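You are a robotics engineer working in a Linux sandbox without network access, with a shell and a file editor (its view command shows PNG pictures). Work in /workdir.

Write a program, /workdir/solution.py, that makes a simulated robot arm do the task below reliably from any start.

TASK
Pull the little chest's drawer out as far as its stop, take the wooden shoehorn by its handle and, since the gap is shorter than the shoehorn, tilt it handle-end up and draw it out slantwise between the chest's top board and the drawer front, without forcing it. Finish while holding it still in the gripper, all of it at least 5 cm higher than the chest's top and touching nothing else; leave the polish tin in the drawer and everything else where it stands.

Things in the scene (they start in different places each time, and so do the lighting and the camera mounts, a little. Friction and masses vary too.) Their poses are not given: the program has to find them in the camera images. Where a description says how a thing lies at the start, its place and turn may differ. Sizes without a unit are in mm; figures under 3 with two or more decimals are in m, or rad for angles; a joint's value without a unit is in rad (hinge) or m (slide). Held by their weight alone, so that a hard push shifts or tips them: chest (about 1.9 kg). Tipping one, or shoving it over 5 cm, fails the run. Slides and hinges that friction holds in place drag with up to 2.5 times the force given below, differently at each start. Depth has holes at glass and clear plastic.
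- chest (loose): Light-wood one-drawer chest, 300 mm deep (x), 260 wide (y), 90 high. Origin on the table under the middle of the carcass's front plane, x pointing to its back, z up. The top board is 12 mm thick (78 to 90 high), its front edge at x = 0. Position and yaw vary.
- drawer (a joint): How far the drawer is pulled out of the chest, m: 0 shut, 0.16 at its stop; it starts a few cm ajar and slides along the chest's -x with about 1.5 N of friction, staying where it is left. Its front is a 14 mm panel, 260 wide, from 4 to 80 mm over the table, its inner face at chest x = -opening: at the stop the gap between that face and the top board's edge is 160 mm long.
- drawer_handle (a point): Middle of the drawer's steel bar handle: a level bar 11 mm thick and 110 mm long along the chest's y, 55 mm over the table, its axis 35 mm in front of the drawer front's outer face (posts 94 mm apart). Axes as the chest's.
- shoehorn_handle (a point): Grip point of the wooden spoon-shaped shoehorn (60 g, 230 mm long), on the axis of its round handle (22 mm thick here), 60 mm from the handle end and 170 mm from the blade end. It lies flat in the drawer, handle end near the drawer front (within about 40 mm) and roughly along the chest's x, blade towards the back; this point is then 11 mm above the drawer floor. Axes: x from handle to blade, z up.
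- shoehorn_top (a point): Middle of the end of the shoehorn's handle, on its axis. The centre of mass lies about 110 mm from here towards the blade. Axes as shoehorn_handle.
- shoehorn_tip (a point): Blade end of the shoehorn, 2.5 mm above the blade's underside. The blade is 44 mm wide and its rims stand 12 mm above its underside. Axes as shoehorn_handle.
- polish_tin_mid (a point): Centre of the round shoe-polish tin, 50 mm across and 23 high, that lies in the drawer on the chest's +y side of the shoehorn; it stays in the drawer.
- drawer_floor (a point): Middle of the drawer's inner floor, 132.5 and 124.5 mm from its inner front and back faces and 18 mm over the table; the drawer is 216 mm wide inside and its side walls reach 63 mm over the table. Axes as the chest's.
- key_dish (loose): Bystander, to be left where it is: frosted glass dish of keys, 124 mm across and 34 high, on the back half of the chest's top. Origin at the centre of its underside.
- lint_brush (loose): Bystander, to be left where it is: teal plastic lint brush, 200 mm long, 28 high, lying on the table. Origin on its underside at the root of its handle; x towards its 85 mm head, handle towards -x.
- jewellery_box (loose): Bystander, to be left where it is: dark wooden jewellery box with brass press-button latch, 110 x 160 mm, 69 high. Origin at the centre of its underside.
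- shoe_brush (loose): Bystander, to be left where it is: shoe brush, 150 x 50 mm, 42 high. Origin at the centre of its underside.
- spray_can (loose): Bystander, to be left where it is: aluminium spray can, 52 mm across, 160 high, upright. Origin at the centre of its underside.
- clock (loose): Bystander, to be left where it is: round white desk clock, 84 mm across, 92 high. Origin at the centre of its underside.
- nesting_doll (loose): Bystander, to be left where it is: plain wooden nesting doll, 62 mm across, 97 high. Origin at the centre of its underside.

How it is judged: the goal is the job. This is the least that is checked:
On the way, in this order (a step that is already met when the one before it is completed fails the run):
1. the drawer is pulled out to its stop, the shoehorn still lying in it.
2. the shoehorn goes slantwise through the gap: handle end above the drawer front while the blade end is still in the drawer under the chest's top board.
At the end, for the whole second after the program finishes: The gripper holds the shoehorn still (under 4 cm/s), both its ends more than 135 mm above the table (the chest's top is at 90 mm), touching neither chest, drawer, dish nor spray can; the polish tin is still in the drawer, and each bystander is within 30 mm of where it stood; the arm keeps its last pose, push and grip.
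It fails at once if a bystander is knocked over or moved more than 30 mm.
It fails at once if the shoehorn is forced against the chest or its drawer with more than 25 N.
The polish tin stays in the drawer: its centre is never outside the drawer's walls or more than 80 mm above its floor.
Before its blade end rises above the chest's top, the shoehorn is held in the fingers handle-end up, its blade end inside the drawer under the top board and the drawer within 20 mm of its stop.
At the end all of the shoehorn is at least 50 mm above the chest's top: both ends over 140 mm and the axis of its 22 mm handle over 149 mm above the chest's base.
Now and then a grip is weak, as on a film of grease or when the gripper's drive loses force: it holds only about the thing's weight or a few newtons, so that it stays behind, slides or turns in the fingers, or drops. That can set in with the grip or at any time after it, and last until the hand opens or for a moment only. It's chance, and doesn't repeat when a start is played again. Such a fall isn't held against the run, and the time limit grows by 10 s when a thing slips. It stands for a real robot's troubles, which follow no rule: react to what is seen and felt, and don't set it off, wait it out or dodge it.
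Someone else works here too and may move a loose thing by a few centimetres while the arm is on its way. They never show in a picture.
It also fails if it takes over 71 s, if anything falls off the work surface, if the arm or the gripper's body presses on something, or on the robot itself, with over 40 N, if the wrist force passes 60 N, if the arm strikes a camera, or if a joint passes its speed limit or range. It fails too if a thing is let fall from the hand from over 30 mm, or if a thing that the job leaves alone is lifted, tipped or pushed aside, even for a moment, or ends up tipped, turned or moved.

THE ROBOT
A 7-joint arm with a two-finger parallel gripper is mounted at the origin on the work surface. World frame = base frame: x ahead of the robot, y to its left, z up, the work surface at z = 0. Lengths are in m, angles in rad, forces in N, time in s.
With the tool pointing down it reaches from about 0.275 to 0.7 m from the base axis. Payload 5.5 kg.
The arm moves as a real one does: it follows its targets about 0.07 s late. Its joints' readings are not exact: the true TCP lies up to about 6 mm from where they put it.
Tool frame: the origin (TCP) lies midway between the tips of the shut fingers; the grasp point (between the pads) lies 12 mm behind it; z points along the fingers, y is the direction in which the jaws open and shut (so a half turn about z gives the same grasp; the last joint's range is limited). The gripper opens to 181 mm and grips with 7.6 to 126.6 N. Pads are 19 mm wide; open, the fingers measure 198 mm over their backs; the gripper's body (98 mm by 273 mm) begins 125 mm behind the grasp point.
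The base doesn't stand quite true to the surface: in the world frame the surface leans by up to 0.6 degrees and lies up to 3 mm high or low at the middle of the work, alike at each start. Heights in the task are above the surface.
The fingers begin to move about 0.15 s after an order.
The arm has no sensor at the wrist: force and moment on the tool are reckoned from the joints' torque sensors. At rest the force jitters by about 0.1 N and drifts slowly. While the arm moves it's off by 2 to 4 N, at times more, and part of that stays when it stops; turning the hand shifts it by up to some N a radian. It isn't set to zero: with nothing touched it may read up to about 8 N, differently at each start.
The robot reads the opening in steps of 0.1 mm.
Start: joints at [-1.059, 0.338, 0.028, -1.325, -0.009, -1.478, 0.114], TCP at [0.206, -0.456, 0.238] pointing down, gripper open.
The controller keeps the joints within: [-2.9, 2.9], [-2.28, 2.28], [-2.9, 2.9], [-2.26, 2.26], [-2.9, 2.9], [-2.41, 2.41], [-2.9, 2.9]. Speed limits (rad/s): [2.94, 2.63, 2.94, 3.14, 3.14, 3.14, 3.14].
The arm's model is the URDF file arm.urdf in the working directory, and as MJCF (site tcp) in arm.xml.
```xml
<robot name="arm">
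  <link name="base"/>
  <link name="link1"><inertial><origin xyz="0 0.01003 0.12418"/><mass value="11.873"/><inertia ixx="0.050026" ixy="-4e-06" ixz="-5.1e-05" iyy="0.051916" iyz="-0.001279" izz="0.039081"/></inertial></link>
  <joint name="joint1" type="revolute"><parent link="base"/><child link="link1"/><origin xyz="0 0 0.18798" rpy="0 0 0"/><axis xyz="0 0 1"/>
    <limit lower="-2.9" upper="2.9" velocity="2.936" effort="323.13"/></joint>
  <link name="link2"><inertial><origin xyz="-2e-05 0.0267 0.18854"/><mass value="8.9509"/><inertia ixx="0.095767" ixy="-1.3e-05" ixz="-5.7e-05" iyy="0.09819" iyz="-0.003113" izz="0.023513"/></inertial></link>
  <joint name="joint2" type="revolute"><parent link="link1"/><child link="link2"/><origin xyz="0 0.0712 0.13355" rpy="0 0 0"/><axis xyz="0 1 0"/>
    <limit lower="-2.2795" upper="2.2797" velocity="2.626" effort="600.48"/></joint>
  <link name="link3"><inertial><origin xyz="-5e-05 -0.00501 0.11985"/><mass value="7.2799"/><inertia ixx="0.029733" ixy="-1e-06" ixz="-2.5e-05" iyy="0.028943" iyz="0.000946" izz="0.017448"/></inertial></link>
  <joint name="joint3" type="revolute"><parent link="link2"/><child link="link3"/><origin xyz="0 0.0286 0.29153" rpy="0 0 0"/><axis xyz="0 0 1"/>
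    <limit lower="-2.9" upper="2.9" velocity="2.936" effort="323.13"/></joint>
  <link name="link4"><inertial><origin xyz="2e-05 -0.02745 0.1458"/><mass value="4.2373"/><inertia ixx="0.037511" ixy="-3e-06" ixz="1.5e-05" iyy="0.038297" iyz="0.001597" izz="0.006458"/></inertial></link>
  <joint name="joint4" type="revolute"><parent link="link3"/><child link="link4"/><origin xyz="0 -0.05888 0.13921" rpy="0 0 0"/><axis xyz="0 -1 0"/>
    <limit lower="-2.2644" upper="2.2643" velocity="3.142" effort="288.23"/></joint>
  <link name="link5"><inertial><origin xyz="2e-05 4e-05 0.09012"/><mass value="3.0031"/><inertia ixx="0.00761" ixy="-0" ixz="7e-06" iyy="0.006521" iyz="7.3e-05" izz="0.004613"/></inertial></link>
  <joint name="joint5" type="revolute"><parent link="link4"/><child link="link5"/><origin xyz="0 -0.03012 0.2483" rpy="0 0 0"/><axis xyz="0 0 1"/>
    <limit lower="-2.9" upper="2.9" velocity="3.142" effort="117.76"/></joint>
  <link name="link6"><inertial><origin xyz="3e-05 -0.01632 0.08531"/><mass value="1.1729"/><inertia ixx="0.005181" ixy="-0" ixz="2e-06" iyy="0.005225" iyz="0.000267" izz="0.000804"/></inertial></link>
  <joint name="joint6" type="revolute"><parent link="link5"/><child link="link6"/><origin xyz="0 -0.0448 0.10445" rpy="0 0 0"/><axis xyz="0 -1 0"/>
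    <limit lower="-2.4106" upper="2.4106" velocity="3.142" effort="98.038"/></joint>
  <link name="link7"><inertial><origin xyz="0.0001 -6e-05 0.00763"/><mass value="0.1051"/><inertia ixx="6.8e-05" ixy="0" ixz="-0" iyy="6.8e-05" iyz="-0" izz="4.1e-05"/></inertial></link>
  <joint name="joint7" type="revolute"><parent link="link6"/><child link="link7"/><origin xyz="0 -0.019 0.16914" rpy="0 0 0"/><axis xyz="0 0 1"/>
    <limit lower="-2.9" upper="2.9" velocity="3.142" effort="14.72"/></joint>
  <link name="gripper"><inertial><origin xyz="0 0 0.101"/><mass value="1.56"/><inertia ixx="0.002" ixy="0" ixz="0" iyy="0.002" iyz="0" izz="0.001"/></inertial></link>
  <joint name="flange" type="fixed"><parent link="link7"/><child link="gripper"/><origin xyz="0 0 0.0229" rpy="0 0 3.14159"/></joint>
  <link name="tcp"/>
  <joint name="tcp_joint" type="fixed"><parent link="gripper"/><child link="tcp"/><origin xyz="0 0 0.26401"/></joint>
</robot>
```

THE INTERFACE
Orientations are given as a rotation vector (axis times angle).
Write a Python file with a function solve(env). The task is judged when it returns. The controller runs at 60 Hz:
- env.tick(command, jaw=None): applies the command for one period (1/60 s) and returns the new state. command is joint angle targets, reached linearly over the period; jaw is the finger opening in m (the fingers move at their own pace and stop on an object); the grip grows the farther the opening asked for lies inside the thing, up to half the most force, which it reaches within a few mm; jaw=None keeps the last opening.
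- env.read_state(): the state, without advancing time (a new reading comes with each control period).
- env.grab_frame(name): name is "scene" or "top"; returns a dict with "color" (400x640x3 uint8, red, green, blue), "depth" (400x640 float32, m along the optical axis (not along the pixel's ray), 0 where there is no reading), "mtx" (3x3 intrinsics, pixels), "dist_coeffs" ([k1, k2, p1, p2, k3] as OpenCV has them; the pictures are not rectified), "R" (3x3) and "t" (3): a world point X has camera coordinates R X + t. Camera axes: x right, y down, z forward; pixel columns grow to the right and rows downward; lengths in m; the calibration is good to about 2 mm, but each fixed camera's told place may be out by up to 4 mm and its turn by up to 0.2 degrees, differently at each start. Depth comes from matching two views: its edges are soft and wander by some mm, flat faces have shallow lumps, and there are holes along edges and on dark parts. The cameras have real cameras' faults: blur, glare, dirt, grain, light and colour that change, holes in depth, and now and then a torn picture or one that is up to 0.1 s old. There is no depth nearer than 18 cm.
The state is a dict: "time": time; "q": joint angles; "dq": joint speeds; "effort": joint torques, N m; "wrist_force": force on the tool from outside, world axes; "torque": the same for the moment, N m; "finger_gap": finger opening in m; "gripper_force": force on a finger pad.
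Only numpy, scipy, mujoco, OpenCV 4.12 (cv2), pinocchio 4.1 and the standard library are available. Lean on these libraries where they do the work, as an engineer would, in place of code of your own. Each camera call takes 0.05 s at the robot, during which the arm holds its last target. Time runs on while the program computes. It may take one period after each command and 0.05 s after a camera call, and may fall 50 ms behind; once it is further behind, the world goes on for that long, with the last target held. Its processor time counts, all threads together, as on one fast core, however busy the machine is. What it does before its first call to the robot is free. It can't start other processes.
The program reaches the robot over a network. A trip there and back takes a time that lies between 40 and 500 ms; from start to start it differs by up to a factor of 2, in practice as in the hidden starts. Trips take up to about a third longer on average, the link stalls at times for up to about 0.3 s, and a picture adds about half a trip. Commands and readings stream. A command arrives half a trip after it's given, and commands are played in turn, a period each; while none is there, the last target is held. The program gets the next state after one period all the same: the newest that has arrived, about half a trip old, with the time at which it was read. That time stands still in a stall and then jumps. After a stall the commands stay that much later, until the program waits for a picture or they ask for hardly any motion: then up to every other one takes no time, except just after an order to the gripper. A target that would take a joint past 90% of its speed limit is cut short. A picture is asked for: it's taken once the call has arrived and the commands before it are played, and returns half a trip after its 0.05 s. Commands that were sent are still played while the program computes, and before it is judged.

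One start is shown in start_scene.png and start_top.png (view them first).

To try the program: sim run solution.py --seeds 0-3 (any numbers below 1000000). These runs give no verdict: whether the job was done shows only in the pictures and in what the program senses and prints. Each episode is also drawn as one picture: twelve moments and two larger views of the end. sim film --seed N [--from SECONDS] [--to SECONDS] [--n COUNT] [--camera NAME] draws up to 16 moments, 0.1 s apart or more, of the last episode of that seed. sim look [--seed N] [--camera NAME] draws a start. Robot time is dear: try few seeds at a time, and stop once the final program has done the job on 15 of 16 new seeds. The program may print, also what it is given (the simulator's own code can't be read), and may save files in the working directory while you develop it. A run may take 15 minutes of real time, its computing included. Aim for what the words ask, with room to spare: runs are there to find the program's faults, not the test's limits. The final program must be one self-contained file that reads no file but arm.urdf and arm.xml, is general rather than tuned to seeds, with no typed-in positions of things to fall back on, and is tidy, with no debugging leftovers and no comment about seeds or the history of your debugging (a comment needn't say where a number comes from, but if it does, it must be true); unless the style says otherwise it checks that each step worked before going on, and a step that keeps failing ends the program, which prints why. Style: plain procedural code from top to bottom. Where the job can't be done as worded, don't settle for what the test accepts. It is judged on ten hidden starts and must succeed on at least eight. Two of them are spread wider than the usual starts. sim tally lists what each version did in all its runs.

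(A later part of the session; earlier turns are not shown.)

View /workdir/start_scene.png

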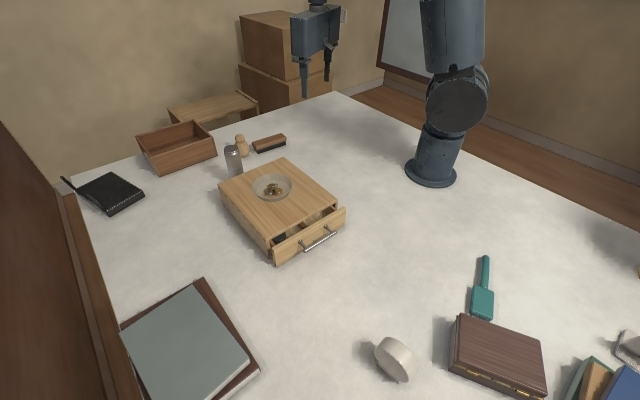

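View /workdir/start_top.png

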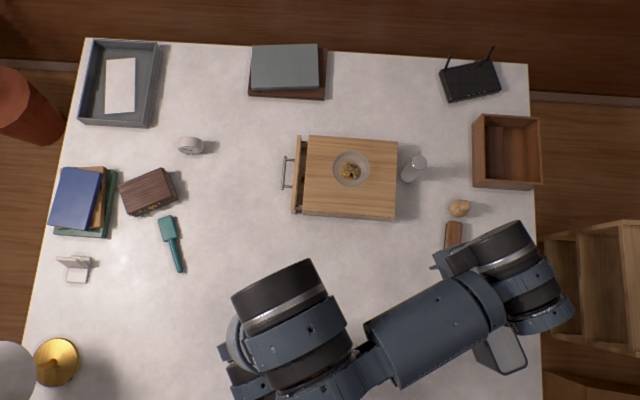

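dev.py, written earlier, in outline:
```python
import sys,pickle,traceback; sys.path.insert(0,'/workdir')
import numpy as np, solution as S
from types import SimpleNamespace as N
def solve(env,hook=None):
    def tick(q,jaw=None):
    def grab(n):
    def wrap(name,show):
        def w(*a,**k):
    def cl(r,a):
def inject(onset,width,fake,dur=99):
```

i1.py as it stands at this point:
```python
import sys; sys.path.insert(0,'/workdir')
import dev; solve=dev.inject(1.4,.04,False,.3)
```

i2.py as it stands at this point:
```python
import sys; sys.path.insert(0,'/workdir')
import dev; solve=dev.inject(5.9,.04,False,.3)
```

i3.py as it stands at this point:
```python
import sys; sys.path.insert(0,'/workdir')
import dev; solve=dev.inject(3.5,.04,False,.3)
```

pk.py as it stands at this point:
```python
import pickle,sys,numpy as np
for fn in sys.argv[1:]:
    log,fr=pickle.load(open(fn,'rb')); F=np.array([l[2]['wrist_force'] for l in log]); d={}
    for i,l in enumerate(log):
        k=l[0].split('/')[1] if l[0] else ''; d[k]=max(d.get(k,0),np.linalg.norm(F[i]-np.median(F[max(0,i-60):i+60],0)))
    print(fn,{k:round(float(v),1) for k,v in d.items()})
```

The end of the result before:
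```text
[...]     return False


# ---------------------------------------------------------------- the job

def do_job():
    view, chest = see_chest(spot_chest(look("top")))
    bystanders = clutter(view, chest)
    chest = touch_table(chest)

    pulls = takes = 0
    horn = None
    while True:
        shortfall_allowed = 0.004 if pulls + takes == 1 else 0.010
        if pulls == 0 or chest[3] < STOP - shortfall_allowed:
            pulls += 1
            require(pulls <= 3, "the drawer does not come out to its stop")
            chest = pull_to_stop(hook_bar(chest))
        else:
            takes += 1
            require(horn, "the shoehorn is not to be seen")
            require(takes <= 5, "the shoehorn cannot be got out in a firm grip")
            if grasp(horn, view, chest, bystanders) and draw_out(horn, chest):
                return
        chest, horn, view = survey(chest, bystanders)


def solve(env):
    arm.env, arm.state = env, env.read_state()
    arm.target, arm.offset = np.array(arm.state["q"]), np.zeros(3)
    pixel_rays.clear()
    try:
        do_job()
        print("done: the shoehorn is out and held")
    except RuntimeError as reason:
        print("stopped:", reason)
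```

```bash
cd /workdir; rm data/run_*; mk(){ echo "import sys; sys.path.insert(0,'/workdir')
import dev; solve=dev.inject($2)" > $1; }; mk i1.py 2.3,.04,False,.3; mk i2.py 3.7,.0219,True,.35; mk i3.py 4.9,.0219,False
sim run i1.py --seeds 27 > o1 & sim run i2.py --seeds 28 > o2 & sim run i3.py --seeds 29 >o3; wait; cat o1 o2 o3 | grep -v 'touch_table/\|hook_bar\|hand_error\|grasp/fit\|feel None'; python3 pk.py data/run*
```

```text
seed 27: ran (49.76 s, 1.61 s of it while the program computed)
  peaks (forces smoothed over 0.04 s; joint_speed as a share of its limit): {'wrist_N': 9.09, 'joint_speed': 0.65}
  printed:
      0.9 fit_chest [0.5862 0.154  5.1044 0.0341] 
      0.9 clutter nearest in finger lane [-0.2967 -0.2955 -0.295 ] 
     11.5 touch_table [-1.4315 -4.1645 -1.8562] 
     18.8 pull_to_stop/fit_chest [0.5871 0.1566 5.0968 0.1077] 
     20.6 pull_to_stop/fit_chest [0.5871 0.1566 5.0974 0.1592] 
     22.0 pull_to_stop/feel [0.5049 0.3503 0.0371] pad max 3.0 last 2.5 gap 0.0150
     24.2 pull_to_stop  pad max 3.0 last 0.0 gap 0.0220
     26.4 survey/fit_chest [0.5865 0.1577 5.0972 0.1624] 
     26.4 survey/find_shoehorn (array([-0.0832, -0.0488,  0.029 ]), 0.026, 0) 
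     27.9 grasp/find_shoehorn (array([-0.0823, -0.0492,  0.029 ]), 0.022, 0) 
     31.2 grasp True pad max 63.4 last 63.0 gap 0.0209
     33.6 INJECT 2.3 0.04 False 0.3
    the shoehorn slipped or met resistance: letting it go to take it again
     35.8 draw_out False pad max 63.1 last 0.0 gap 0.0360
     37.5 survey/fit_chest [0.5865 0.1579 5.0963 0.1622] 
     37.5 survey/find_shoehorn (array([-0.137 , -0.0446,  0.0817]), -0.026, 0.402) 
     39.1 grasp/find_shoehorn (array([-0.1371, -0.0444,  0.0821]), -0.028, 0.398) 
     42.1 grasp True pad max 63.6 last 63.2 gap 0.0209
     45.8 draw_out/see_held (-0.05999999999999972, 0.17) 
     47.1 draw_out/see_held (-0.05999999999999972, 0.17) 
     48.3 draw_out/see_held (-0.07999999999999974, 0.17) 
     48.3 draw_out True pad max 63.2 last 63.2 gap 0.0209
    done: the shoehorn is out and held
    data/run_8800.pkl
seed 27 drawn, picture: /workdir/pics/film_31_27.png
1 run
seed 28: ran (55.74 s, 1.48 s of it while the program computed)
  peaks (forces smoothed over 0.04 s; joint_speed as a share of its limit): {'wrist_N': 11.93, 'joint_speed': 0.65}
  printed:
      1.2 fit_chest [0.4772 0.0988 4.5555 0.0232] 
      1.2 clutter nearest in finger lane [-0.3315 -0.3308 -0.3304] 
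     11.4 touch_table [ 0.2041 -6.3288 -0.9822] 
     18.7 pull_to_stop/fit_chest [0.4778 0.0993 4.5483 0.1004] 
     20.8 pull_to_stop/fit_chest [0.4783 0.0997 4.5494 0.1526] 
     22.6 pull_to_stop/feel [0.5115 0.3065 0.0361] pad max 3.1 last 3.1 gap 0.0150
     24.8 pull_to_stop  pad max 3.7 last 0.0 gap 0.0220
     27.2 survey/fit_chest [0.4779 0.0993 4.5539 0.1624] 
     27.2 survey/find_shoehorn (array([-0.0784, -0.0152,  0.029 ]), -0.027, 0) 
     28.8 grasp/find_shoehorn (array([-0.078 , -0.0154,  0.029 ]), -0.031, 0) 
     32.1 grasp True pad max 63.5 last 63.1 gap 0.0208
     35.8 INJECT 3.7 0.0219 True 0.35
     36.7 draw_out/see_held (0.700000000000001, 0.17) 
     37.3 draw_out/see_held (0.700000000000001, 0.17) 
     38.0 draw_out/see_held (0.720000000000001, 0.17) 
     38.0 draw_out/way_down [array([-0.2 ,  0.13,  0.  ]), array([-0.1749,  0.1089, -0.29  ])] 
    the shoehorn slipped or met resistance: letting it go to take it again
     41.0 draw_out False pad max 63.3 last 0.0 gap 0.0360
     43.1 survey/fit_chest [0.4774 0.0993 4.5529 0.1624] 
     43.1 survey/find_shoehorn (array([-0.1575, -0.0117,  0.0885]), -0.001, 0.376) 
     45.0 grasp/find_shoehorn (array([-0.1569, -0.0112,  0.0888]), -0.002, 0.357) 
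     48.0 grasp True pad max 63.3 last 62.9 gap 0.0209
     51.7 draw_out/see_held (0.04000000000000037, 0.17) 
     53.1 draw_out/see_held (-0.019999999999999685, 0.17) 
     54.3 draw_out/see_held (-0.019999999999999685, 0.17) 
     54.3 draw_out True pad max 63.0 last 62.9 gap 0.0209
    done: the shoehorn is out and held
    data/run_11456.pkl
seed 28 drawn, picture: /workdir/pics/film_32_28.png
1 run
seed 29: ran (53.01 s, 1.32 s of it while the program computed)
  peaks (forces smoothed over 0.04 s; joint_speed as a share of its limit): {'wrist_N': 17.26, 'joint_speed': 0.66}
  printed:
      1.0 fit_chest [ 0.4509 -0.0877  4.6975  0.0248] 
      1.0 clutter nearest in finger lane [-0.7092 -0.7086 -0.7085] 
     10.7 touch_table [-2.3233  0.5771 -0.507 ] 
     17.8 pull_to_stop/fit_chest [ 0.4532 -0.0879  4.6889  0.1011] 
     19.9 pull_to_stop/fit_chest [ 0.4541 -0.0869  4.6855  0.154 ] 
     21.8 pull_to_stop/feel [0.455  0.1236 0.036 ] pad max 3.2 last 3.2 gap 0.0150
     24.0 pull_to_stop  pad max 4.1 last 0.0 gap 0.0220
     26.3 survey/fit_chest [ 0.4532 -0.0876  4.6888  0.1623] 
     26.3 survey/find_shoehorn (array([-0.0904, -0.0333,  0.029 ]), -0.07, 0) 
     27.7 grasp/find_shoehorn (array([-0.0841, -0.0342,  0.029 ]), -0.082, 0) 
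     31.0 grasp True pad max 63.3 last 63.2 gap 0.0208
     35.6 draw_out/see_held (0.02000000000000035, 0.17) 
     35.9 INJECT 4.9 0.0219 False 99
     36.7 draw_out/see_held (0.24000000000000055, 0.17) 
     36.7 draw_out/way_down [array([-0.1901,  0.1378,  0.    ]), array([-0.1749,  0.1089,  0.19  ])] 
    the shoehorn slipped or met resistance: letting it go to take it again
     39.9 draw_out False pad max 63.2 last 0.0 gap 0.0360
     41.3 survey/fit_chest [ 0.453  -0.0884  4.6872  0.1635] 
     41.3 survey/find_shoehorn (array([-0.1812, -0.0221,  0.0989]), -0.093, 0.439) 
     43.0 grasp/find_shoehorn (array([-0.1793, -0.0222,  0.0984]), -0.109, 0.458) 
     46.0 grasp True pad max 63.7 last 63.3 gap 0.0208
     49.0 draw_out/see_held (3.3306690738754696e-16, 0.17) 
     50.4 draw_out/see_held (3.3306690738754696e-16, 0.17) 
     51.6 draw_out/see_held (3.3306690738754696e-16, 0.17) 
     51.6 draw_out True pad max 63.3 last 63.3 gap 0.0208
    done: the shoehorn is out and held
    data/run_5851.pkl
seed 29 drawn, picture: /workdir/pics/film_33_29.png
1 run
data/run_11456.pkl {'': 0.5, 'touch_table': 12.5, 'hook_bar': 3.3, 'pull_to_stop': 7.8, 'survey': 2.8, 'grasp': 2.8, 'draw_out': 3.4}
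data/run_5851.pkl {'': 0.5, 'touch_table': 17.7, 'hook_bar': 2.6, 'pull_to_stop': 7.3, 'survey': 3.1, 'grasp': 3.1, 'draw_out': 4.1}
data/run_8800.pkl {'': 0.9, 'touch_table': 8.7, 'hook_bar': 2.6, 'pull_to_stop': 5.7, 'survey': 3.0, 'grasp': 3.5, 'draw_out': 3.1}
```

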